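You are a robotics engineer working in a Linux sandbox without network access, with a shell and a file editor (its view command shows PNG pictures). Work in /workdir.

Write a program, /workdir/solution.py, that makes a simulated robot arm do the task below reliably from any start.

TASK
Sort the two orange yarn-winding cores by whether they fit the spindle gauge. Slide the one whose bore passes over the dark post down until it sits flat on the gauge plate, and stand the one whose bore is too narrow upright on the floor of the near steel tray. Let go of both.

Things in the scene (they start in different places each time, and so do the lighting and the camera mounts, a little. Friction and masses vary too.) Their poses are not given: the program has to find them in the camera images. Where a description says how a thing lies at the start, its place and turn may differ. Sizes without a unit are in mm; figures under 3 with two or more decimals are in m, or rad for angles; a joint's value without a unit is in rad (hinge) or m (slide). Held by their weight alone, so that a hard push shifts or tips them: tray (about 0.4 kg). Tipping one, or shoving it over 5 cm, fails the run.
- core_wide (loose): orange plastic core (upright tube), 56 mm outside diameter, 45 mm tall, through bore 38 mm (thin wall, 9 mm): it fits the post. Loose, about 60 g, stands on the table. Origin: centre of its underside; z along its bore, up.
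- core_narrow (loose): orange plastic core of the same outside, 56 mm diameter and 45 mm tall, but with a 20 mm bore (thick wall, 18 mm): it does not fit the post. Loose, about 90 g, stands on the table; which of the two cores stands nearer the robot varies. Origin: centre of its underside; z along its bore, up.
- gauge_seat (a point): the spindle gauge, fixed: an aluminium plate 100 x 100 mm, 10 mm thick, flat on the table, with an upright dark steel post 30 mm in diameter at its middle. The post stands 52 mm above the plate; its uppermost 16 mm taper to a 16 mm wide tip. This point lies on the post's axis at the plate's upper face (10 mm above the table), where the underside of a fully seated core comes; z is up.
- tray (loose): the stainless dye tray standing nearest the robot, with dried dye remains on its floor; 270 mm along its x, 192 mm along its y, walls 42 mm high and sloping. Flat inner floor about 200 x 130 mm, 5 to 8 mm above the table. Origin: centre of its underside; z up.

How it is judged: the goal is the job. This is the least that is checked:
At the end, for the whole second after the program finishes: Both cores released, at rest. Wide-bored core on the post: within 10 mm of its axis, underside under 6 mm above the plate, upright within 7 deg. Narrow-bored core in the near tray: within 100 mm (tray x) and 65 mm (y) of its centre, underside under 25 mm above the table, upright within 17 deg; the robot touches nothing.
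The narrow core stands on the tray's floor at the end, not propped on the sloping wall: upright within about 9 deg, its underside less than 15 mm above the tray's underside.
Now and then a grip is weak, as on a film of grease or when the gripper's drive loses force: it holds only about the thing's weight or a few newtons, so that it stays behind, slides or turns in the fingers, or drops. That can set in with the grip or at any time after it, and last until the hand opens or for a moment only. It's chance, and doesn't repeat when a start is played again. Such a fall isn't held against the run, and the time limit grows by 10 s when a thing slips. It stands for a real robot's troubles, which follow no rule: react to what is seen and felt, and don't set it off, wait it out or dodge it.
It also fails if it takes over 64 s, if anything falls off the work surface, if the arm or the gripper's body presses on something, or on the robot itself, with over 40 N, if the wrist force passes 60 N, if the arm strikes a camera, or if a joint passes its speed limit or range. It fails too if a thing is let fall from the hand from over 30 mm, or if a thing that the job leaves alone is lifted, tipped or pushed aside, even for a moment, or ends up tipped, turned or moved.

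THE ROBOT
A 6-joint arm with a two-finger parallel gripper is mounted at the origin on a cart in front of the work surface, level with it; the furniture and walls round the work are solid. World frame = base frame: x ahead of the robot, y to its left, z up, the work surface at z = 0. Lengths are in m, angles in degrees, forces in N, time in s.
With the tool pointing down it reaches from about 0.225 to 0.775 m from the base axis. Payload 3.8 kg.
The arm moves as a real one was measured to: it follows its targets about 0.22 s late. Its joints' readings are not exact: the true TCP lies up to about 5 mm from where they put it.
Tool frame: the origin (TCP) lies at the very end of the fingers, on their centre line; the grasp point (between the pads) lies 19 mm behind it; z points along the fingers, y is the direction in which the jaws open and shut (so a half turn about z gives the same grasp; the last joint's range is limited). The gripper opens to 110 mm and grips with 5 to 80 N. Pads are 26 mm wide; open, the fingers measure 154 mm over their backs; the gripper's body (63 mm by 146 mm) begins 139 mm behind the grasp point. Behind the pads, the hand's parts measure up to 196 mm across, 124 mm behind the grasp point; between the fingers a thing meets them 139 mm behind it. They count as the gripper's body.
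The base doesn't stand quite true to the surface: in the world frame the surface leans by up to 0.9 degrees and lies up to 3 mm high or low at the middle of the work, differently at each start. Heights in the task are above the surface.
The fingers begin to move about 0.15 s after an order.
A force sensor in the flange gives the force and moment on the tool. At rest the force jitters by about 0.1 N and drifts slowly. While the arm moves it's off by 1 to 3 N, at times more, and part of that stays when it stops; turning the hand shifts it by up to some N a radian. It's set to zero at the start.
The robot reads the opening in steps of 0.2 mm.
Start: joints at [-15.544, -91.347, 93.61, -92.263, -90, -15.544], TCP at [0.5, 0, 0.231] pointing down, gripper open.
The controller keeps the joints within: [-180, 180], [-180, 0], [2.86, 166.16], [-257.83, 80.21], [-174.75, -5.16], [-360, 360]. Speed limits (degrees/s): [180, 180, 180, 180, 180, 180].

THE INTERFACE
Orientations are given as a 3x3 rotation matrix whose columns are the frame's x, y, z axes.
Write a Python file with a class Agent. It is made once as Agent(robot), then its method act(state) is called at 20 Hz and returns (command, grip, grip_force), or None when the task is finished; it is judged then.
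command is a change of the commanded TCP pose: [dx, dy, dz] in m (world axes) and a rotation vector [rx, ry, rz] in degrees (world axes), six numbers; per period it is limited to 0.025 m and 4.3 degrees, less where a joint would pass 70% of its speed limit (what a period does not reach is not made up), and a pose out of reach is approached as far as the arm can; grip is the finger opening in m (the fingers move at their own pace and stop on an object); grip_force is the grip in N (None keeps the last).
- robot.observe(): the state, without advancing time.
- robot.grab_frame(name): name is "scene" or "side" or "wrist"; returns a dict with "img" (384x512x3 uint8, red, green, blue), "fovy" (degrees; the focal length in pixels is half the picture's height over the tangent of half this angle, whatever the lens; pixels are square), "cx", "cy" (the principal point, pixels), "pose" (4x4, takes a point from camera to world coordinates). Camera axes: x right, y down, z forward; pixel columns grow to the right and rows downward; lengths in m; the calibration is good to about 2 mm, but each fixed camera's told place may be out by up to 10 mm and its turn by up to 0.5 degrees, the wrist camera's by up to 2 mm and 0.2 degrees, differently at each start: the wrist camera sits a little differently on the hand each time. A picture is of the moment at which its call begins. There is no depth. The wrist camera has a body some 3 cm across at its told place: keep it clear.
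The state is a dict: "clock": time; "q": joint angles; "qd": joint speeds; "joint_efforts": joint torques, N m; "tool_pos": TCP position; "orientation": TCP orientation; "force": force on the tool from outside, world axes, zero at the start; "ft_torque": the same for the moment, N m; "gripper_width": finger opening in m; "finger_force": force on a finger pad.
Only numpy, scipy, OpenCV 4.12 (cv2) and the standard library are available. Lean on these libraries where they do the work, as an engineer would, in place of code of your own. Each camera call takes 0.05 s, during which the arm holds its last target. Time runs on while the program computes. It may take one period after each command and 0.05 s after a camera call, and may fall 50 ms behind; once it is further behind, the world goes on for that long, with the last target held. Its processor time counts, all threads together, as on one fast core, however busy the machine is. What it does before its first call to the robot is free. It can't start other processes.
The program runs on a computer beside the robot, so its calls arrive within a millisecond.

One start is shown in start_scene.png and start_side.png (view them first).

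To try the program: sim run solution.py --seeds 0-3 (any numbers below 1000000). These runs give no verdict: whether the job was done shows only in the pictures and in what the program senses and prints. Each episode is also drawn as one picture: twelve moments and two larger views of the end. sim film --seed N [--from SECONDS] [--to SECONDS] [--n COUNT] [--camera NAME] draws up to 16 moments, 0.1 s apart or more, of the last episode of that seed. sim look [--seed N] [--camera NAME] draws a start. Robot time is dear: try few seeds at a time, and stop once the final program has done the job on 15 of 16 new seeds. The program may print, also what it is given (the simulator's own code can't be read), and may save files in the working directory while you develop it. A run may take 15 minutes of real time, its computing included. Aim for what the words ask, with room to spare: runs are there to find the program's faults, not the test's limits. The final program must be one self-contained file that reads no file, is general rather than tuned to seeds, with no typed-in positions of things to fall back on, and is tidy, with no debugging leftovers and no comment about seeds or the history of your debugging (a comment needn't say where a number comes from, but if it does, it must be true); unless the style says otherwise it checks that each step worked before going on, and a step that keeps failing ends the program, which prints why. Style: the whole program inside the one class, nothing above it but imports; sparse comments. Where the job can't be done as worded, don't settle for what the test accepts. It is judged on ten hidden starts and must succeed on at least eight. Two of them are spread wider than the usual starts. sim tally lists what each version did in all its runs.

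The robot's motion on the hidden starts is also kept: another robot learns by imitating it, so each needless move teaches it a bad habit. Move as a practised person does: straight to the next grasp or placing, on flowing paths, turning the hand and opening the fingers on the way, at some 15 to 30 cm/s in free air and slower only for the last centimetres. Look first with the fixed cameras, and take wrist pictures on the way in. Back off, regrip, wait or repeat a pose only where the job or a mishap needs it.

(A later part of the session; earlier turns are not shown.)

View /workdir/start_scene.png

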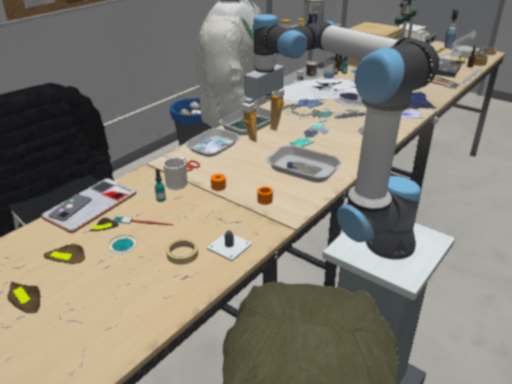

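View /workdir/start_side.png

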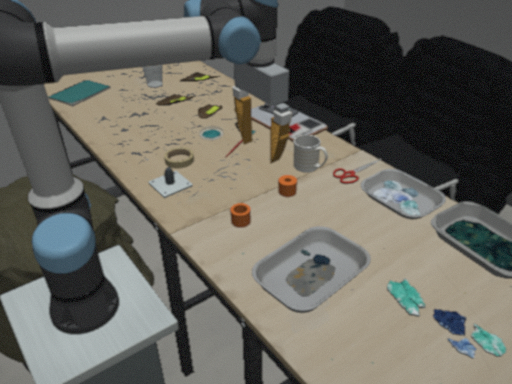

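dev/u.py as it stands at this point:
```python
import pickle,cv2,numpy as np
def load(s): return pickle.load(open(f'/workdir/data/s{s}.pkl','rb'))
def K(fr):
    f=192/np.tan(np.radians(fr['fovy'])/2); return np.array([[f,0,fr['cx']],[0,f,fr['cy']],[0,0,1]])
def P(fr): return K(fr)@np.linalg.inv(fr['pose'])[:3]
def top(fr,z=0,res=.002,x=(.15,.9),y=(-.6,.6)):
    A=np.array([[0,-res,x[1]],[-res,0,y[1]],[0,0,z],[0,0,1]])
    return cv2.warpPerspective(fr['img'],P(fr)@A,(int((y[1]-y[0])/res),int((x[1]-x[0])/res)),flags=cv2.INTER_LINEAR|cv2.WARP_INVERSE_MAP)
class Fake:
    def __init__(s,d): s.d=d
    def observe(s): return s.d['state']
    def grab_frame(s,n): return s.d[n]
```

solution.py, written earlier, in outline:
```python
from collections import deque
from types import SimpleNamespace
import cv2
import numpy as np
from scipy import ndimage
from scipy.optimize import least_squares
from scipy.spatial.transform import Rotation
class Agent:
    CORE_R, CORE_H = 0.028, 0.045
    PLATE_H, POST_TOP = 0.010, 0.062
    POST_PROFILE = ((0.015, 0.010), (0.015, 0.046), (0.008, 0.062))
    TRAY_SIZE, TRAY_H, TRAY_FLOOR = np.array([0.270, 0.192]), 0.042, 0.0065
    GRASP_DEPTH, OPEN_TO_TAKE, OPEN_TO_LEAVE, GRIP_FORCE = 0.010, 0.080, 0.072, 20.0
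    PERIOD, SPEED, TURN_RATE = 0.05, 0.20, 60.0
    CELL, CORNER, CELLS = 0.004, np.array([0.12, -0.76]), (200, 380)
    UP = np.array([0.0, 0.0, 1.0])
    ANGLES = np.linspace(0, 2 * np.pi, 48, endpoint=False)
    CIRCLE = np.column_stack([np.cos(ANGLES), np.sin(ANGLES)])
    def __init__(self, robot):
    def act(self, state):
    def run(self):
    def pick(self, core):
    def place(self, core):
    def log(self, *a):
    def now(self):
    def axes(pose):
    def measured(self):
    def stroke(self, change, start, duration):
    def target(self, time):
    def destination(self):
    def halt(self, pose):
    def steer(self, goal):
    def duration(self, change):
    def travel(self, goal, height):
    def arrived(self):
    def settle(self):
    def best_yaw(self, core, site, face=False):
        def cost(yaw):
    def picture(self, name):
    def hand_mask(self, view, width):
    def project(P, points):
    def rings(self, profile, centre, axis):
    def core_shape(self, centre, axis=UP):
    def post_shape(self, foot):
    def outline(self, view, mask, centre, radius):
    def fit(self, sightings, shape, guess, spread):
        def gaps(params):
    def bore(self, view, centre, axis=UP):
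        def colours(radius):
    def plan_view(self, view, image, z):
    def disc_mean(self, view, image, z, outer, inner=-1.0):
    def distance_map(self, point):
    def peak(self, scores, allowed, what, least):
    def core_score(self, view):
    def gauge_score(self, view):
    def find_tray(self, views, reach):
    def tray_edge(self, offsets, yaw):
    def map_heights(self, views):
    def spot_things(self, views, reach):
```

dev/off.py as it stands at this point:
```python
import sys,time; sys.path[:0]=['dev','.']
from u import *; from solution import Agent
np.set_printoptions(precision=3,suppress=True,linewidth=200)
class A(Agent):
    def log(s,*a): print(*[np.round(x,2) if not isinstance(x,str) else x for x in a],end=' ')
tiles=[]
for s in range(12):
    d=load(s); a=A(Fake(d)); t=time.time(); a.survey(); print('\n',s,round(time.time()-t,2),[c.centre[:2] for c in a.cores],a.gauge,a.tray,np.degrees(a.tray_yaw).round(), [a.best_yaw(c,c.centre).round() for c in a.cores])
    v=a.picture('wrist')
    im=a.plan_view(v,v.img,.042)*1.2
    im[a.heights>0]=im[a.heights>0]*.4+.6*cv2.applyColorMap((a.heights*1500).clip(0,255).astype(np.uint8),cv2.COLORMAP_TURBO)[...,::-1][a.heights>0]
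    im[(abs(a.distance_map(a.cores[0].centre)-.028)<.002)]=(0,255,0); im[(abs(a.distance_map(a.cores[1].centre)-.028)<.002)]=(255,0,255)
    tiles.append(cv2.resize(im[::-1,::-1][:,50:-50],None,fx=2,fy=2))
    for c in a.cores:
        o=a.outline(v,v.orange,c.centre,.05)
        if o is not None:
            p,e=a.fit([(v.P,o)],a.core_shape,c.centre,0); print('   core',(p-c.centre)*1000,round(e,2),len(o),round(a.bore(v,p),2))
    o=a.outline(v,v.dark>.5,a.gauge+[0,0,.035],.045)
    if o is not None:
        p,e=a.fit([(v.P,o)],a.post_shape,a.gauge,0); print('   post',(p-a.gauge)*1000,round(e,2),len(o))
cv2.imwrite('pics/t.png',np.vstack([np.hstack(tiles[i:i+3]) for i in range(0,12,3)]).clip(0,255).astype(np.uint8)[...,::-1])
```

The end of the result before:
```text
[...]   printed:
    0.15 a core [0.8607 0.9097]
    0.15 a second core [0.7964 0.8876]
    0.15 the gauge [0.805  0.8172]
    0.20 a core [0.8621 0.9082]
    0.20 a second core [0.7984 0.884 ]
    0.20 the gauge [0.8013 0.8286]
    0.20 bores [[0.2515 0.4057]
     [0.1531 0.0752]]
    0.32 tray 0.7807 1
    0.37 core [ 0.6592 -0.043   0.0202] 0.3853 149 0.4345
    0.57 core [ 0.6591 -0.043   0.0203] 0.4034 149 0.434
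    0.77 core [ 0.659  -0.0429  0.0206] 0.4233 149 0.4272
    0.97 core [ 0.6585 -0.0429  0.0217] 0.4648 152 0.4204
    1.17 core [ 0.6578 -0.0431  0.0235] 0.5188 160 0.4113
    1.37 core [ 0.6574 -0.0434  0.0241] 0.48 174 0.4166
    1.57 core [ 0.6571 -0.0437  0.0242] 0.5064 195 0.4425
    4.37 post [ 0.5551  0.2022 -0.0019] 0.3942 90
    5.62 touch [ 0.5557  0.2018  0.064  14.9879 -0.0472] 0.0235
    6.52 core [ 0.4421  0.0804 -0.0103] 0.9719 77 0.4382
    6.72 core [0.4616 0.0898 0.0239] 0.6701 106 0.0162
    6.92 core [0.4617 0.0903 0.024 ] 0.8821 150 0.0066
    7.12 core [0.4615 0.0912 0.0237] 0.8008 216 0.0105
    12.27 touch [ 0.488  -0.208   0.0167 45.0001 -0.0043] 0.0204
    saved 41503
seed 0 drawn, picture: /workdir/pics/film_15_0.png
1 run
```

View /workdir/pics/film_15_0.png

```bash
cd /workdir; python3 -c "import matplotlib" ; cat > dev/show.py <<'E'
import sys,pickle,cv2,numpy as np
sys.path[:0]=['dev','.']
from solution import Agent
from u import Fake
rows,frames=pickle.load(open(f'data/r{sys.argv[1]}.pkl','rb'))
t0,t1=float(sys.argv[2]),float(sys.argv[3])
fs=[f for f in frames if t0<=f[1]['clock']<=t1]
fs=[fs[i] for i in np.unique(np.linspace(0,len(fs)-1,16).astype(int))]
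ims=[]
for n,st,f in fs:
    a=Agent(Fake({'state':st,n:f})); v=a.picture(n)
    im=f['img'][...,::-1].copy()
    cv2.drawContours(im,cv2.findContours(v.hidden.astype(np.uint8),0,1)[0],-1,(255,255,0),1)
    cv2.putText(im,'%.2f'%st['clock'],(5,20),0,.7,(255,255,255),2); ims.append(im)
while len(ims)%4: ims.append(ims[0]*0)
cv2.imwrite('pics/t.png',np.vstack([np.hstack(ims[i:i+4]) for i in range(0,len(ims),4)]))
E
cat > dev/tr.py <<'E'
import sys,pickle,numpy as np
np.set_printoptions(precision=1,suppress=True,linewidth=200,floatmode='fixed')
rows,frames=pickle.load(open(f'/workdir/data/r{sys.argv[1]}.pkl','rb'))
p=None
for st,sent,op in rows:
    if float(sys.argv[2])<=st['clock']<=float(sys.argv[3]) and p is not None:
        print('%.2f'%st['clock'],sent[:3]*1e3,st['tool_pos']*1e3,'v%.0f'%(1e3*np.linalg.norm(st['tool_pos']-p['tool_pos'])/(st['clock']-p['clock'])),st['force'],'w %.1f/%.0f'%(st['gripper_width']*1e3,op*1e3),'ff %.1f'%st['finger_force'])
    p=st
E
python3 dev/show.py 0 1.3 7.2; python3 dev/tr.py 0 0 15
```

View /workdir/pics/t.png

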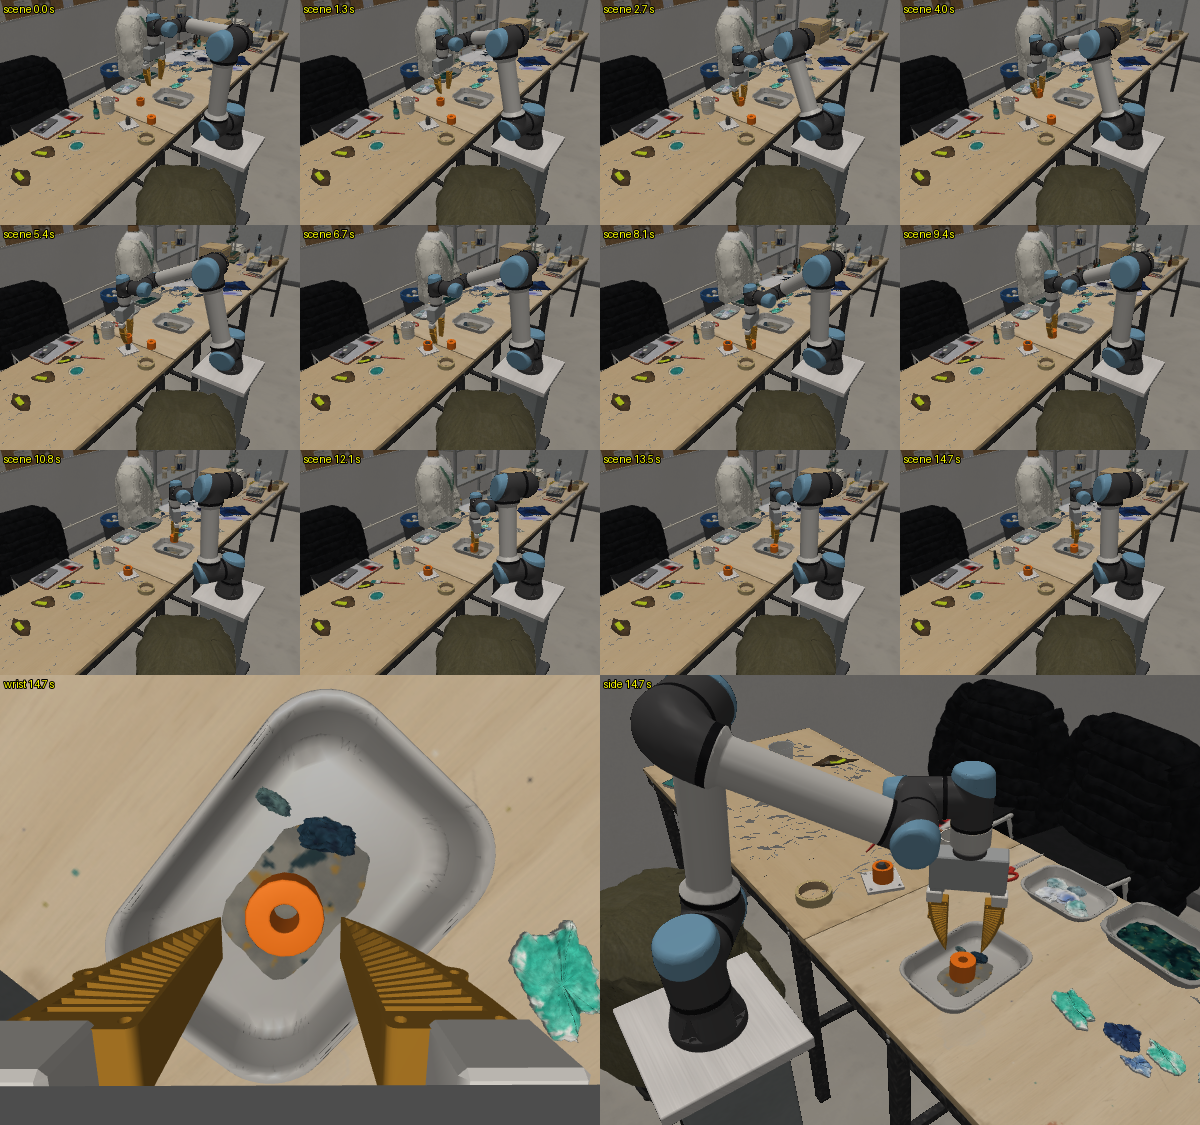

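```text
0.42 [506.9  -1.5 225.6] [500.0   0.0 231.1] v0 [-0.2 -0.1 -0.0] w 110.4/80 ff 0.0
0.47 [512.6  -2.7 221.4] [500.2  -0.0 231.0] v5 [-0.7  0.0  0.1] w 110.4/80 ff 0.0
0.52 [526.9  -6.0 209.7] [501.0  -0.2 230.4] v21 [-0.6  0.1 -0.1] w 110.4/80 ff 0.0
0.62 [534.8  -8.0 202.5] [505.2  -1.1 227.2] v53 [-0.5  0.1 -0.3] w 88.0/80 ff 0.0
0.67 [542.7 -10.2 194.5] [508.3  -1.8 224.9] v79 [-2.0  0.8  1.4] w 82.9/80 ff 0.0
0.72 [559.1 -14.8 177.6] [513.4  -2.9 221.2] v128 [-1.6  0.2  0.3] w 81.0/80 ff 0.0
0.82 [569.3 -17.6 167.1] [525.9  -6.0 210.4] v168 [-1.0  0.1  0.1] w 80.0/80 ff 0.0
0.87 [578.8 -20.3 157.4] [532.2  -7.6 204.7] v173 [-1.8 -0.1  0.6] w 80.0/80 ff 0.0
0.92 [595.2 -25.0 140.5] [540.0  -9.6 197.6] v216 [-1.1 -0.2 -0.3] w 80.0/80 ff 0.0
1.02 [607.0 -28.3 128.2] [557.1 -14.3 180.5] v246 [ 1.3 -0.0 -1.2] w 80.0/80 ff 0.0
1.07 [615.8 -30.8 119.1] [565.0 -16.5 172.4] v229 [-1.4  1.4  0.8] w 80.0/80 ff 0.0
1.12 [631.6 -35.4 102.6] [574.1 -19.0 163.6] v258 [-1.7  1.0  0.5] w 80.0/80 ff 0.0
1.22 [638.4 -37.3  94.9] [592.9 -24.4 144.2] v276 [ 1.9  0.1 -2.1] w 80.0/80 ff 0.0
1.27 [644.2 -39.1  87.0] [601.1 -26.7 135.5] v244 [-1.4  0.6  0.6] w 80.0/80 ff 0.0
1.32 [652.9 -41.7  71.1] [610.0 -29.2 126.5] v257 [-1.4  0.5 -0.7] w 80.0/80 ff 0.0
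1.42 [655.6 -42.6  63.5] [626.1 -33.9 108.7] v244 [ 0.1  0.1 -2.0] w 80.0/80 ff 0.0
1.47 [657.2 -43.1  56.5] [632.5 -35.7 100.9] v204 [-0.2  0.2  0.5] w 80.0/80 ff 0.0
1.52 [657.4 -43.4  44.2] [638.6 -37.5  92.7] v209 [0.5 0.9 0.3] w 80.0/80 ff 0.0
1.62 [657.4 -43.5  38.2] [648.0 -40.3  76.1] v192 [ 0.4  0.3 -0.5] w 80.0/80 ff 0.0
1.67 [657.3 -43.6  32.5] [651.1 -41.3  69.1] v154 [0.5 0.1 0.2] w 80.0/80 ff 0.0
1.72 [657.2 -43.6  27.2] [653.3 -42.0  62.0] v151 [ 0.7  1.1 -0.4] w 80.0/80 ff 0.0
1.77 [657.1 -43.7  22.5] [654.8 -42.5  54.9] v146 [-0.0  1.1 -1.1] w 80.0/80 ff 0.0
1.82 [657.1 -43.7  18.7] [655.7 -42.9  48.0] v138 [ 0.1  0.2 -0.9] w 80.0/80 ff 0.0
1.87 [657.1 -43.7  15.8] [656.3 -43.2  41.7] v128 [ 0.2  0.3 -0.5] w 80.0/80 ff 0.0
1.92 [657.1 -43.7  14.1] [656.6 -43.4  35.8] v117 [ 0.7  0.1 -0.1] w 80.0/80 ff 0.0
1.97 [657.1 -43.7  13.5] [656.8 -43.5  30.6] v105 [ 0.6  0.0 -0.7] w 80.0/80 ff 0.0
2.02 [657.1 -43.7  13.5] [656.9 -43.6  26.0] v92 [-0.5  0.3 -0.5] w 80.0/80 ff 0.0
2.07 [657.1 -43.7  13.5] [656.9 -43.6  22.2] v75 [-0.2 -0.4 -1.3] w 80.0/80 ff 0.0
2.12 [657.1 -43.7  13.5] [657.0 -43.7  19.4] v56 [-0.7  0.1 -0.5] w 80.0/80 ff 0.0
2.17 [657.1 -43.7  13.5] [657.0 -43.7  17.4] v41 [-0.4  0.5 -1.0] w 80.0/80 ff 0.0
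2.22 [657.1 -43.7  13.5] [657.0 -43.7  16.0] v27 [-1.0  0.2 -0.4] w 80.0/80 ff 0.0
2.27 [657.1 -43.7  13.5] [657.0 -43.7  15.1] v18 [-0.9  0.3  0.0] w 80.0/0 ff 0.0
2.32 [657.1 -43.7  13.5] [657.1 -43.7  14.5] v12 [-0.6  0.6  0.1] w 80.0/0 ff 0.0
2.37 [657.1 -43.7  13.5] [657.1 -43.7  14.2] v7 [-0.7  0.3 -0.7] w 80.0/0 ff 0.0
2.42 [657.1 -43.7  13.5] [657.1 -43.7  13.9] v5 [-0.6  0.2 -0.7] w 80.0/0 ff 0.0
2.47 [657.1 -43.7  13.5] [657.1 -43.7  13.8] v3 [-0.4  0.4 -0.3] w 70.9/0 ff 0.0
2.52 [657.1 -43.7  13.5] [657.1 -43.7  13.7] v2 [-0.5  0.5  0.2] w 54.2/0 ff 19.0
2.57 [657.1 -43.7  13.5] [657.1 -43.7  13.6] v1 [-0.7  0.1  0.9] w 54.2/0 ff 20.0
2.62 [657.1 -43.7  13.5] [657.1 -43.7  13.6] v0 [-0.7  0.3  1.0] w 54.2/0 ff 20.0
2.67 [657.1 -43.7  13.5] [657.2 -43.7  13.6] v0 [-0.8  0.2  1.2] w 54.2/0 ff 20.0
2.72 [657.1 -43.7  13.5] [657.2 -43.7  13.6] v0 [-0.8  0.5  1.2] w 54.2/0 ff 20.0
2.77 [657.1 -43.7  13.5] [657.2 -43.7  13.6] v0 [-0.7  0.4  1.2] w 54.2/0 ff 20.0
2.82 [657.1 -43.7  13.5] [657.2 -43.7  13.6] v0 [-0.6  0.1  1.2] w 54.2/0 ff 20.0
2.87 [657.1 -43.7  13.5] [657.2 -43.7  13.6] v0 [-1.0  0.2  1.4] w 54.2/0 ff 20.0
2.92 [657.1 -43.7  13.5] [657.2 -43.7  13.6] v0 [-0.8  0.3  1.3] w 54.2/0 ff 20.0
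2.97 [657.1 -43.7  13.5] [657.2 -43.7  13.6] v0 [-0.9  0.3  1.6] w 54.2/0 ff 20.0
3.02 [657.1 -43.7  13.5] [657.2 -43.7  13.6] v0 [-0.9  0.0  1.5] w 54.2/0 ff 20.0
3.07 [657.1 -43.7  18.2] [657.2 -43.7  13.6] v0 [-0.9  0.2  1.4] w 54.2/0 ff 20.0
3.22 [657.1 -43.7  23.8] [657.2 -43.7  13.6] v0 [-0.6  0.2  1.4] w 54.2/0 ff 20.0
3.27 [657.1 -43.7  31.3] [657.1 -43.7  13.8] v4 [-0.1  0.2 -1.4] w 54.2/0 ff 20.0
3.32 [657.1 -43.7  49.7] [656.9 -43.7  14.9] v21 [-0.2 -0.4 -1.9] w 54.2/0 ff 20.0
3.42 [657.1 -43.7  59.5] [657.0 -43.7  20.7] v58 [-0.9 -0.0 -0.8] w 54.2/0 ff 20.0
3.47 [657.1 -43.7  69.1] [656.9 -43.7  24.8] v82 [-0.9  0.8 -2.6] w 54.2/0 ff 20.0
3.52 [655.6 -40.0  85.1] [656.9 -43.7  31.1] v126 [-0.1  0.6 -2.9] w 54.2/0 ff 20.0
3.62 [653.9 -35.9  90.6] [657.4 -43.8  47.4] v163 [-0.4 -0.6 -1.3] w 54.2/0 ff 20.0
3.67 [651.7 -30.5  94.0] [657.3 -43.5  55.1] v154 [-0.6 -0.3 -1.9] w 54.2/0 ff 20.0
3.72 [645.6 -15.7  95.0] [656.9 -42.6  63.2] v165 [-0.4 -0.9 -1.5] w 54.2/0 ff 20.0
3.82 [641.8  -6.5  95.0] [655.3 -38.3  78.2] v157 [ 1.1 -0.1  0.2] w 54.2/0 ff 20.0
3.87 [637.7   3.7  95.0] [654.1 -35.2  83.5] v125 [ 0.6 -1.4 -0.6] w 54.2/0 ff 20.0
3.92 [628.6  25.9  95.0] [651.9 -30.0  87.2] v134 [ 0.2 -0.6 -1.1] w 54.2/0 ff 20.0
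4.02 [623.1  39.3  95.0] [646.1 -15.9  91.7] v159 [-1.1  2.1 -0.1] w 54.2/0 ff 20.0
4.07 [617.8  52.3  95.0] [643.1  -8.6  92.9] v161 [ 0.1 -2.3  0.5] w 54.2/0 ff 20.0
4.12 [608.6  74.5  95.0] [639.3   1.0  93.6] v206 [ 0.6 -2.2 -0.6] w 54.2/0 ff 20.0
4.22 [601.3  92.4  95.0] [630.3  23.5  94.4] v242 [-0.6  0.5  0.1] w 54.2/0 ff 20.0
4.27 [595.9 105.7  95.0] [626.1  33.9  94.7] v225 [-0.3 -2.1 -0.6] w 54.2/0 ff 20.0
4.32 [586.7 127.8  95.0] [621.3  45.8  94.8] v257 [-0.9 -0.8 -0.9] w 54.2/0 ff 20.0
4.42 [580.1 143.5  95.0] [610.5  72.6  94.9] v289 [-3.0  2.5 -0.7] w 54.2/0 ff 20.0
4.47 [575.0 155.4  95.0] [605.6  84.4  95.0] v256 [-1.2  0.1 -1.6] w 54.2/0 ff 20.0
4.52 [566.0 176.0  95.0] [600.4  97.2  95.0] v276 [-1.3 -0.4 -1.5] w 54.2/0 ff 20.0
4.62 [562.5 184.1  95.0] [589.4 123.7  95.0] v287 [-2.8  1.4 -0.9] w 54.2/0 ff 20.0
4.67 [559.9 190.6  95.0] [584.6 135.1  95.0] v247 [-1.7 -1.6 -1.7] w 54.2/0 ff 20.0
4.72 [556.3 199.3  95.0] [579.5 146.8  95.0] v255 [-2.6 -0.2 -0.7] w 54.2/0 ff 20.0
4.82 [555.4 201.5  95.0] [570.4 167.8  95.0] v229 [-2.7  1.3 -1.4] w 54.2/0 ff 20.0
4.87 [555.1 202.2  95.0] [566.9 175.8  95.1] v173 [-2.5 -0.2 -0.7] w 54.2/0 ff 20.0
4.92 [555.1 202.2  94.6] [563.8 182.8  95.0] v154 [-2.2  1.0 -0.6] w 54.2/0 ff 20.0
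4.97 [555.1 202.2  93.4] [561.2 188.6  95.0] v127 [-3.0  0.8 -0.5] w 54.2/0 ff 20.0
5.02 [555.1 202.2  91.5] [559.2 193.0  95.0] v97 [-2.8  0.6 -1.0] w 54.2/0 ff 20.0
5.07 [555.1 202.2  88.8] [557.9 196.1  94.8] v68 [-2.7  0.2 -1.3] w 54.2/0 ff 20.0
5.12 [555.1 202.2  85.6] [556.9 198.2  94.4] v47 [-3.6  0.4 -0.8] w 54.2/0 ff 20.0
5.17 [555.1 202.2  81.7] [556.3 199.6  93.6] v35 [-3.6 -0.8 -0.6] w 54.2/0 ff 20.0
5.22 [555.1 202.2  77.4] [555.9 200.6  92.2] v34 [-2.6 -0.3  0.2] w 54.2/0 ff 20.0
5.27 [555.1 202.2  72.7] [555.7 201.1  90.3] v41 [-2.4 -0.5 -0.2] w 54.2/0 ff 20.0
5.32 [555.1 202.2  67.8] [555.5 201.5  87.8] v51 [-2.4  0.4 -1.4] w 54.2/0 ff 20.0
5.37 [555.1 202.2  62.7] [555.4 201.8  84.8] v61 [-3.0  0.4  0.1] w 54.2/0 ff 20.0
5.42 [555.1 202.2  57.7] [555.3 201.9  81.2] v71 [-3.3  0.5 -1.0] w 54.2/0 ff 20.0
5.47 [555.1 202.2  52.8] [555.3 202.0  77.3] v79 [-3.3  0.5 -0.3] w 54.2/0 ff 20.0
5.52 [555.1 202.2  48.1] [555.3 202.1  73.0] v86 [-3.3 -0.6  0.1] w 54.2/0 ff 20.0
5.57 [555.1 202.2  43.8] [555.3 202.1  68.4] v91 [-3.3 -0.3 -0.2] w 54.2/0 ff 20.0
5.62 [555.7 201.8  64.0] [555.7 201.8  64.0] v90 [ 0.2 -5.0  4.5] w 54.2/72 ff 20.0
5.67 [555.7 201.8  64.0] [556.4 201.1  59.8] v86 [  5.8 -10.7   2.7] w 54.2/72 ff 20.0
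5.72 [555.7 201.8  64.0] [556.4 200.8  56.5] v66 [ 7.4 -9.0 -3.7] w 54.2/72 ff 20.0
5.77 [555.7 201.8  64.0] [556.3 200.6  56.6] v6 [ 6.6 -8.8 -4.1] w 54.2/72 ff 20.0
5.82 [555.7 201.8  64.0] [555.7 201.4  58.1] v36 [-3.2  0.9 -0.4] w 62.9/72 ff 0.0
5.87 [555.7 201.8  66.1] [555.6 201.8  59.7] v34 [-2.4  0.2  0.1] w 68.9/80 ff 0.0
5.97 [555.7 201.8  68.3] [555.7 201.9  62.1] v24 [-2.4 -0.2  0.2] w 71.6/80 ff 0.0
6.02 [555.7 201.8  70.8] [555.7 201.8  62.8] v15 [-2.9  0.6 -0.6] w 71.8/80 ff 0.0
6.07 [553.3 199.1  74.5] [555.6 201.8  63.8] v19 [-2.7  0.8 -0.5] w 72.1/80 ff 0.0
6.17 [550.1 195.5  75.0] [555.7 201.8  66.6] v28 [-2.8  0.4 -0.1] w 78.8/80 ff 0.0
6.22 [545.6 190.5  75.0] [555.5 201.7  68.1] v31 [-2.2 -0.3 -0.5] w 79.5/80 ff 0.0
6.27 [533.5 176.8  75.0] [554.9 200.9  69.8] v39 [-2.8  0.4 -0.8] w 79.8/80 ff 0.0
6.37 [526.2 168.6  75.0] [551.6 197.2  72.5] v57 [-2.6  0.1 -0.1] w 80.0/80 ff 0.0
6.42 [518.4 159.8  75.0] [549.2 194.3  73.4] v76 [-2.7  2.0 -0.6] w 80.0/80 ff 0.0
6.47 [502.3 141.9  75.0] [545.1 189.6  74.0] v126 [-2.9  0.9 -0.1] w 80.0/80 ff 0.0
6.57 [491.3 130.2  75.0] [534.1 176.9  74.8] v168 [-4.0 -1.0 -0.6] w 80.0/80 ff 0.0
6.62 [480.7 119.4  75.0] [528.5 170.4  75.0] v173 [-1.9  2.4 -0.2] w 80.0/80 ff 0.0
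6.67 [463.9 102.2  74.5] [521.3 162.1  75.3] v219 [-0.7  1.2 -0.4] w 80.0/80 ff 0.0
6.77 [455.6  92.7  72.7] [504.3 143.0  75.6] v256 [-3.5 -1.4 -0.8] w 80.0/80 ff 0.0
6.82 [453.0  88.4  69.8] [496.2 134.3  75.7] v238 [-1.6  0.8 -0.6] w 80.0/80 ff 0.0
6.87 [456.1  87.3  61.4] [487.3 124.7  75.6] v261 [-2.7  1.0  1.4] w 80.0/80 ff 0.0
6.97 [459.1  88.7  56.1] [471.0 106.9  73.9] v242 [-4.1 -1.0 -0.1] w 80.0/80 ff 0.0
7.02 [461.1  89.8  50.4] [465.5 100.8  72.4] v167 [-4.2 -0.9  0.9] w 80.0/80 ff 0.0
7.07 [461.7  90.3  38.5] [462.4  96.5  69.6] v121 [-4.3 -0.5  0.8] w 80.0/80 ff 0.0
7.17 [461.7  90.5  32.7] [460.6  92.1  61.6] v92 [-2.8  0.8  0.8] w 80.0/80 ff 0.0
7.22 [461.6  90.8  27.4] [460.7  91.3  57.5] v85 [-3.1  0.8  0.7] w 80.0/80 ff 0.0
7.27 [461.6  91.0  22.8] [461.1  90.8  52.3] v103 [-3.2  0.9  0.5] w 80.0/80 ff 0.0
7.32 [461.5  91.2  19.0] [461.3  90.6  46.6] v114 [-2.4  0.3  0.1] w 80.0/80 ff 0.0
7.37 [461.5  91.2  16.2] [461.5  90.6  40.9] v115 [-2.4  0.5  0.1] w 80.0/80 ff 0.0
7.42 [461.5  91.2  14.4] [461.5  90.7  35.4] v109 [-3.6  0.2 -0.2] w 80.0/80 ff 0.0
7.47 [461.5  91.2  13.9] [461.6  90.8  30.4] v100 [-2.7  0.7 -0.6] w 80.0/80 ff 0.0
7.52 [461.5  91.2  13.9] [461.5  90.9  26.0] v88 [-2.4  0.6 -0.4] w 80.0/80 ff 0.0
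7.57 [461.5  91.2  13.9] [461.5  91.0  22.4] v72 [-2.6  0.7 -0.8] w 80.0/80 ff 0.0
7.62 [461.5  91.2  13.9] [461.5  91.1  19.7] v55 [-2.5  0.5 -0.8] w 80.0/80 ff 0.0
7.67 [461.5  91.2  13.9] [461.5  91.1  17.8] v37 [-2.7  0.7 -0.9] w 80.0/80 ff 0.0
7.72 [461.5  91.2  13.9] [461.5  91.2  16.4] v28 [-2.5  0.7 -0.7] w 80.0/80 ff 0.0
7.77 [461.5  91.2  13.9] [461.4  91.2  15.5] v18 [-2.5  0.7 -0.4] w 80.0/0 ff 0.0
7.82 [461.5  91.2  13.9] [461.5  91.2  14.9] v12 [-2.4  0.7 -0.3] w 80.0/0 ff 0.0
7.87 [461.5  91.2  13.9] [461.5  91.2  14.5] v8 [-2.4  0.5  0.1] w 80.0/0 ff 0.0
7.92 [461.5  91.2  13.9] [461.5  91.2  14.3] v5 [-2.4  1.0  0.1] w 80.0/0 ff 0.0
7.97 [461.5  91.2  13.9] [461.5  91.2  14.1] v3 [-2.6  0.3 -0.1] w 70.9/0 ff 0.0
8.02 [461.5  91.2  13.9] [461.5  91.2  14.0] v2 [-3.7  5.7 -0.1] w 54.0/0 ff 6.7
8.07 [461.5  91.2  13.9] [461.5  91.2  14.0] v1 [-3.2  0.4  2.0] w 53.3/0 ff 20.0
8.12 [461.5  91.2  13.9] [461.5  91.2  14.0] v0 [-3.2  0.5  2.3] w 53.3/0 ff 20.0
8.17 [461.5  91.2  13.9] [461.6  91.2  14.0] v0 [-3.3  0.5  2.5] w 53.3/0 ff 20.0
8.22 [461.5  91.2  13.9] [461.6  91.2  14.0] v0 [-3.3  0.4  2.8] w 53.3/0 ff 20.0
8.27 [461.5  91.2  13.9] [461.6  91.2  14.0] v0 [-3.3  0.6  2.8] w 53.3/0 ff 20.0
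8.32 [461.5  91.2  13.9] [461.6  91.2  14.0] v0 [-3.2  0.6  2.9] w 53.3/0 ff 20.0
8.37 [461.5  91.2  13.9] [461.6  91.2  14.0] v0 [-3.3  0.3  2.8] w 53.3/0 ff 20.0
8.42 [461.5  91.2  13.9] [461.6  91.2  14.0] v0 [-3.2  0.5  2.9] w 53.3/0 ff 20.0
8.47 [461.5  91.2  13.9] [461.6  91.2  14.0] v0 [-3.4  0.4  3.1] w 53.3/0 ff 20.0
8.52 [461.5  91.2  13.9] [461.6  91.2  14.0] v0 [-3.4  0.3  2.8] w 53.3/0 ff 20.0
8.57 [461.5  91.2  18.6] [461.6  91.2  14.0] v0 [-3.3  0.5  3.0] w 53.3/0 ff 20.0
8.72 [461.5  91.2  24.2] [461.6  91.2  14.0] v0 [-3.3  0.3  3.0] w 53.3/0 ff 20.0
8.77 [461.5  91.2  31.6] [461.5  91.2  14.2] v5 [-2.2  0.4 -1.9] w 53.3/0 ff 20.0
8.82 [461.5  91.2  50.0] [461.3  91.2  15.3] v22 [-3.0  0.8 -2.5] w 53.3/0 ff 20.0
8.92 [461.5  91.2  59.9] [461.4  91.2  21.1] v58 [-3.0  0.1 -0.7] w 53.3/0 ff 20.0
8.97 [461.5  91.2  69.4] [461.3  91.2  25.2] v82 [-3.5 -0.9 -2.6] w 53.3/0 ff 20.0
9.02 [461.8  87.4  85.3] [461.3  91.2  31.6] v127 [-3.5  0.1 -2.4] w 53.3/0 ff 20.0
9.12 [462.2  83.4  90.7] [461.9  91.2  47.7] v161 [-3.1 -0.3  0.2] w 53.3/0 ff 20.0
9.17 [462.7  77.9  94.0] [462.0  90.9  55.3] v152 [-2.6  0.6 -2.4] w 53.3/0 ff 20.0
9.22 [464.0  63.0  95.0] [462.1  90.0  63.5] v165 [-3.6 -0.0 -2.1] w 53.3/0 ff 20.0
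9.32 [464.8  53.8  95.0] [462.7  85.6  78.3] v155 [-2.7  0.6 -0.4] w 53.3/0 ff 20.0
9.37 [465.7  43.3  95.0] [462.9  82.4  83.5] v121 [-3.0  2.2 -0.8] w 53.3/0 ff 20.0
9.42 [467.8  19.6  95.0] [463.3  77.3  87.2] v128 [-3.3  0.9 -0.1] w 53.3/0 ff 20.0
9.52 [469.0   6.5  95.0] [464.5  63.3  91.6] v147 [-3.8 -0.1 -1.2] w 53.3/0 ff 20.0
9.57 [470.2  -7.2  95.0] [465.1  55.8  92.8] v152 [-3.5  2.2 -0.7] w 53.3/0 ff 20.0
9.62 [472.3 -31.1  95.0] [466.1  46.0  93.6] v198 [-1.9  1.3 -0.5] w 53.3/0 ff 20.0
9.72 [474.1 -50.9  95.0] [468.4  23.1  94.4] v230 [-4.5 -1.2 -2.0] w 53.3/0 ff 20.0
9.77 [475.4 -65.8  95.0] [469.3  12.4  94.6] v216 [-5.1  2.4 -0.8] w 53.3/0 ff 20.0
9.82 [477.5 -89.7  95.0] [470.6  -0.2  94.7] v252 [-4.1  1.9 -1.8] w 53.3/0 ff 20.0
9.92 [ 479.3 -109.4   95.0] [473.4 -28.7  94.9] v287 [-4.6 -1.0 -1.9] w 53.3/0 ff 20.0
9.97 [ 480.5 -123.2   95.0] [474.5 -41.6  94.9] v258 [-7.3  1.7 -2.4] w 53.3/0 ff 20.0
10.02 [ 482.6 -147.1   95.0] [475.8 -55.6  94.9] v282 [-6.2  2.3 -2.6] w 53.3/0 ff 20.0
10.12 [ 483.7 -160.0   95.0] [478.6 -85.6  95.0] v301 [-3.9 -2.2 -2.9] w 53.3/0 ff 20.0
10.17 [ 484.7 -170.4   95.0] [479.7 -98.7  95.0] v263 [-6.7  2.1 -2.1] w 53.3/0 ff 20.0
10.22 [ 486.2 -187.8   95.0] [ 480.9 -112.4   95.0] v276 [-7.3  0.2 -1.3] w 53.3/0 ff 20.0
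10.32 [ 486.8 -194.7   95.0] [ 483.1 -139.0   95.1] v267 [-6.6 -3.3 -1.3] w 53.3/0 ff 20.0
10.37 [ 487.3 -200.1   95.0] [ 483.9 -149.9   95.0] v219 [-6.8 -1.1 -2.0] w 53.3/0 ff 20.0
10.42 [ 487.9 -206.8   95.0] [ 484.7 -160.7   95.0] v217 [-7.1 -0.9 -0.5] w 53.3/0 ff 20.0
10.52 [ 488.0 -207.9   95.0] [ 486.1 -179.6   95.0] v189 [-7.1 -2.8 -1.3] w 53.3/0 ff 20.0
10.57 [ 488.0 -208.0   95.0] [ 486.6 -186.6   95.0] v140 [-7.1 -2.1 -0.9] w 53.3/0 ff 20.0
10.62 [ 488.0 -208.0   94.6] [ 487.0 -192.6   94.9] v120 [-7.1 -2.5 -1.1] w 53.3/0 ff 20.0
10.67 [ 488.0 -208.0   93.3] [ 487.3 -197.4   94.9] v96 [-6.5 -2.5 -0.2] w 53.3/0 ff 20.0
10.72 [ 488.0 -208.0   91.3] [ 487.5 -200.9   94.9] v71 [-7.6 -2.3  0.4] w 53.3/0 ff 20.0
10.77 [ 488.0 -208.0   88.5] [ 487.7 -203.3   94.7] v49 [-8.3 -1.8 -0.7] w 53.3/0 ff 20.0
10.82 [ 488.0 -208.0   85.1] [ 487.8 -204.9   94.3] v34 [-7.8 -2.1 -0.6] w 53.3/0 ff 20.0
10.87 [ 488.0 -208.0   81.1] [ 487.9 -206.0   93.4] v28 [-8.1 -1.6 -0.5] w 53.3/0 ff 20.0
10.92 [ 488.0 -208.0   76.5] [ 487.9 -206.7   92.0] v32 [-7.1 -1.4 -1.0] w 53.3/0 ff 20.0
10.97 [ 488.0 -208.0   71.6] [ 488.0 -207.2   90.0] v41 [-7.2 -1.1 -1.0] w 53.3/0 ff 20.0
11.02 [ 488.0 -208.0   66.5] [ 488.0 -207.5   87.4] v53 [-7.3 -1.8 -0.7] w 53.3/0 ff 20.0
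11.07 [ 488.0 -208.0   61.2] [ 488.0 -207.7   84.2] v63 [-7.5 -1.4 -1.1] w 53.3/0 ff 20.0
11.12 [ 488.0 -208.0   55.9] [ 488.1 -207.8   80.5] v74 [-8.4 -2.2 -1.1] w 53.3/0 ff 20.0
11.17 [ 488.0 -208.0   50.7] [ 488.1 -207.9   76.3] v84 [-8.6 -1.2 -1.4] w 53.3/0 ff 20.0
11.22 [ 488.0 -208.0   45.8] [ 488.1 -208.0   71.8] v90 [-8.6 -0.9 -2.1] w 53.3/0 ff 20.0
11.27 [ 488.0 -208.0   41.3] [ 488.1 -208.0   67.1] v95 [-8.4 -1.4 -0.5] w 53.3/0 ff 20.0
11.32 [ 488.0 -208.0   37.2] [ 488.1 -208.0   62.2] v98 [-7.9 -2.1 -1.1] w 53.3/0 ff 20.0
11.37 [ 488.0 -208.0   33.5] [ 488.1 -208.1   57.2] v99 [-8.1 -1.9 -0.9] w 53.3/0 ff 20.0
11.42 [ 488.0 -208.0   30.4] [ 488.1 -208.0   52.4] v97 [-7.6 -2.4 -2.2] w 53.3/0 ff 20.0
11.47 [ 488.0 -208.0   27.9] [ 488.1 -208.0   47.8] v93 [-8.0 -1.7 -2.3] w 53.3/0 ff 20.0
11.52 [ 488.0 -208.0   26.1] [ 488.0 -208.0   43.4] v87 [-7.7 -1.6 -1.7] w 53.3/0 ff 20.0
11.57 [ 488.0 -208.0   25.0] [ 488.0 -208.0   39.4] v80 [-7.8 -1.1 -1.6] w 53.3/0 ff 20.0
11.62 [ 488.0 -208.0   24.2] [ 488.0 -208.0   35.9] v71 [-8.2 -1.7 -1.0] w 53.3/0 ff 20.0
11.67 [ 488.0 -208.0   23.4] [ 488.0 -208.0   32.9] v61 [-7.7 -2.0 -1.2] w 53.3/0 ff 20.0
11.72 [ 488.0 -208.0   22.4] [ 487.9 -208.0   30.3] v50 [-7.2 -1.8 -1.2] w 53.3/0 ff 20.0
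11.77 [ 488.0 -208.0   21.4] [ 487.9 -208.0   28.4] v39 [-7.8 -1.8 -1.3] w 53.3/0 ff 20.0
11.82 [ 488.0 -208.0   20.4] [ 487.9 -207.9   26.7] v33 [-7.6 -1.6 -1.4] w 53.3/0 ff 20.0
11.87 [ 488.0 -208.0   19.4] [ 487.9 -207.9   25.3] v28 [-8.1 -1.6 -1.5] w 53.3/0 ff 20.0
11.92 [ 488.0 -208.0   18.3] [ 487.9 -207.9   24.1] v25 [-6.6 -1.4 -0.9] w 53.3/0 ff 20.0
11.97 [ 488.0 -208.0   17.3] [ 487.9 -208.0   22.9] v23 [-7.2 -1.3 -1.4] w 53.3/0 ff 20.0
12.02 [ 488.0 -208.0   16.3] [ 487.9 -208.0   21.8] v22 [-7.5 -2.1 -1.7] w 53.3/0 ff 20.0
12.07 [ 488.0 -208.0   15.4] [ 487.9 -208.0   20.7] v22 [-7.2 -1.7 -1.4] w 53.3/0 ff 20.0
12.12 [ 488.0 -208.0   14.5] [ 487.9 -208.0   19.7] v21 [-7.2 -1.4 -0.9] w 53.3/0 ff 20.0
12.17 [ 488.0 -208.0   13.7] [ 487.9 -208.0   18.6] v21 [-7.6 -1.5 -1.5] w 53.3/0 ff 20.0
12.22 [ 488.0 -208.0   13.0] [ 487.9 -208.0   17.6] v20 [-7.8 -1.4 -1.1] w 53.3/0 ff 20.0
12.27 [ 488.0 -208.0   16.7] [ 488.0 -208.0   16.7] v18 [-8.0  0.4  3.9] w 53.3/72 ff 20.0
12.32 [ 488.0 -208.0   16.7] [ 488.3 -208.0   16.1] v13 [-7.7  2.1  9.7] w 53.3/72 ff 20.0
12.37 [ 488.0 -208.0   16.7] [ 488.5 -208.1   15.8] v7 [-8.5  2.6 13.1] w 53.3/72 ff 20.0
12.42 [ 488.0 -208.0   16.7] [ 488.5 -208.1   16.0] v3 [-8.8  1.1  9.0] w 53.3/72 ff 20.0
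12.47 [ 488.0 -208.0   16.7] [ 488.2 -208.0   15.9] v6 [-8.1 -0.7  0.0] w 62.2/72 ff 0.0
12.52 [ 488.0 -208.0   17.9] [ 488.0 -208.0   16.0] v4 [-7.4 -1.0 -0.2] w 68.4/72 ff 0.0
12.57 [ 488.0 -208.0   21.4] [ 488.0 -208.0   16.2] v4 [-7.5 -0.8  0.0] w 70.9/72 ff 0.0
12.62 [ 488.0 -208.0   26.9] [ 488.0 -208.0   16.4] v5 [-7.4 -1.1  0.1] w 71.6/72 ff 0.0
12.67 [ 488.0 -208.0   34.2] [ 487.9 -207.9   16.9] v10 [-7.8 -1.4 -0.7] w 71.8/72 ff 0.0
12.72 [ 488.0 -208.0   42.6] [ 487.9 -207.9   18.2] v26 [-7.7 -1.3 -1.2] w 72.1/72 ff 0.0
12.77 [ 488.0 -208.0   51.7] [ 487.8 -207.9   20.7] v49 [-7.6 -1.0 -1.1] w 72.1/72 ff 0.0
12.82 [ 488.0 -208.0   60.7] [ 487.8 -207.9   24.4] v76 [-7.9 -1.6 -1.5] w 72.1/72 ff 0.0
12.87 [ 488.0 -208.0   69.2] [ 487.9 -207.9   29.6] v103 [-8.1 -1.7 -1.1] w 72.1/72 ff 0.0
12.92 [ 488.0 -208.0   76.4] [ 488.0 -208.0   35.9] v126 [-7.8 -2.1 -1.4] w 72.1/72 ff 0.0
12.97 [ 488.0 -208.0   82.0] [ 488.1 -208.1   43.0] v143 [-7.0 -1.8  0.4] w 72.1/72 ff 0.0
13.02 [ 488.0 -208.0   85.5] [ 488.2 -208.1   50.6] v152 [-6.9 -2.8 -1.2] w 72.1/72 ff 0.0
13.07 [ 488.0 -208.0   86.7] [ 488.3 -208.2   58.2] v152 [-6.9 -0.7  0.2] w 72.1/72 ff 0.0
13.12 [ 488.0 -208.0   86.7] [ 488.4 -208.3   65.3] v142 [-8.3 -0.9  0.5] w 72.1/72 ff 0.0
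13.17 [ 488.0 -208.0   86.7] [ 488.4 -208.3   71.5] v123 [-8.4 -1.4  1.0] w 72.1/72 ff 0.0
13.22 [ 488.0 -208.0   86.7] [ 488.4 -208.3   76.3] v96 [-7.6 -1.8  0.6] w 72.1/72 ff 0.0
13.27 [ 488.0 -208.0   86.7] [ 488.4 -208.2   79.8] v70 [-8.3 -1.4 -0.2] w 72.1/72 ff 0.0
13.32 [ 488.0 -208.0   86.7] [ 488.3 -208.2   82.2] v48 [-7.9 -1.9  0.3] w 72.1/72 ff 0.0
13.37 [ 488.0 -208.0   86.7] [ 488.2 -208.1   83.7] v32 [-8.0 -1.3  0.0] w 72.1/72 ff 0.0
13.42 [ 488.0 -208.0   86.7] [ 488.1 -208.1   84.8] v21 [-8.2 -0.8  0.0] w 72.1/72 ff 0.0
Traceback (most recent call last):
  File "<string>", line 1, in <module>
    import matplotlib
ModuleNotFoundError: No module named 'matplotlib'
```

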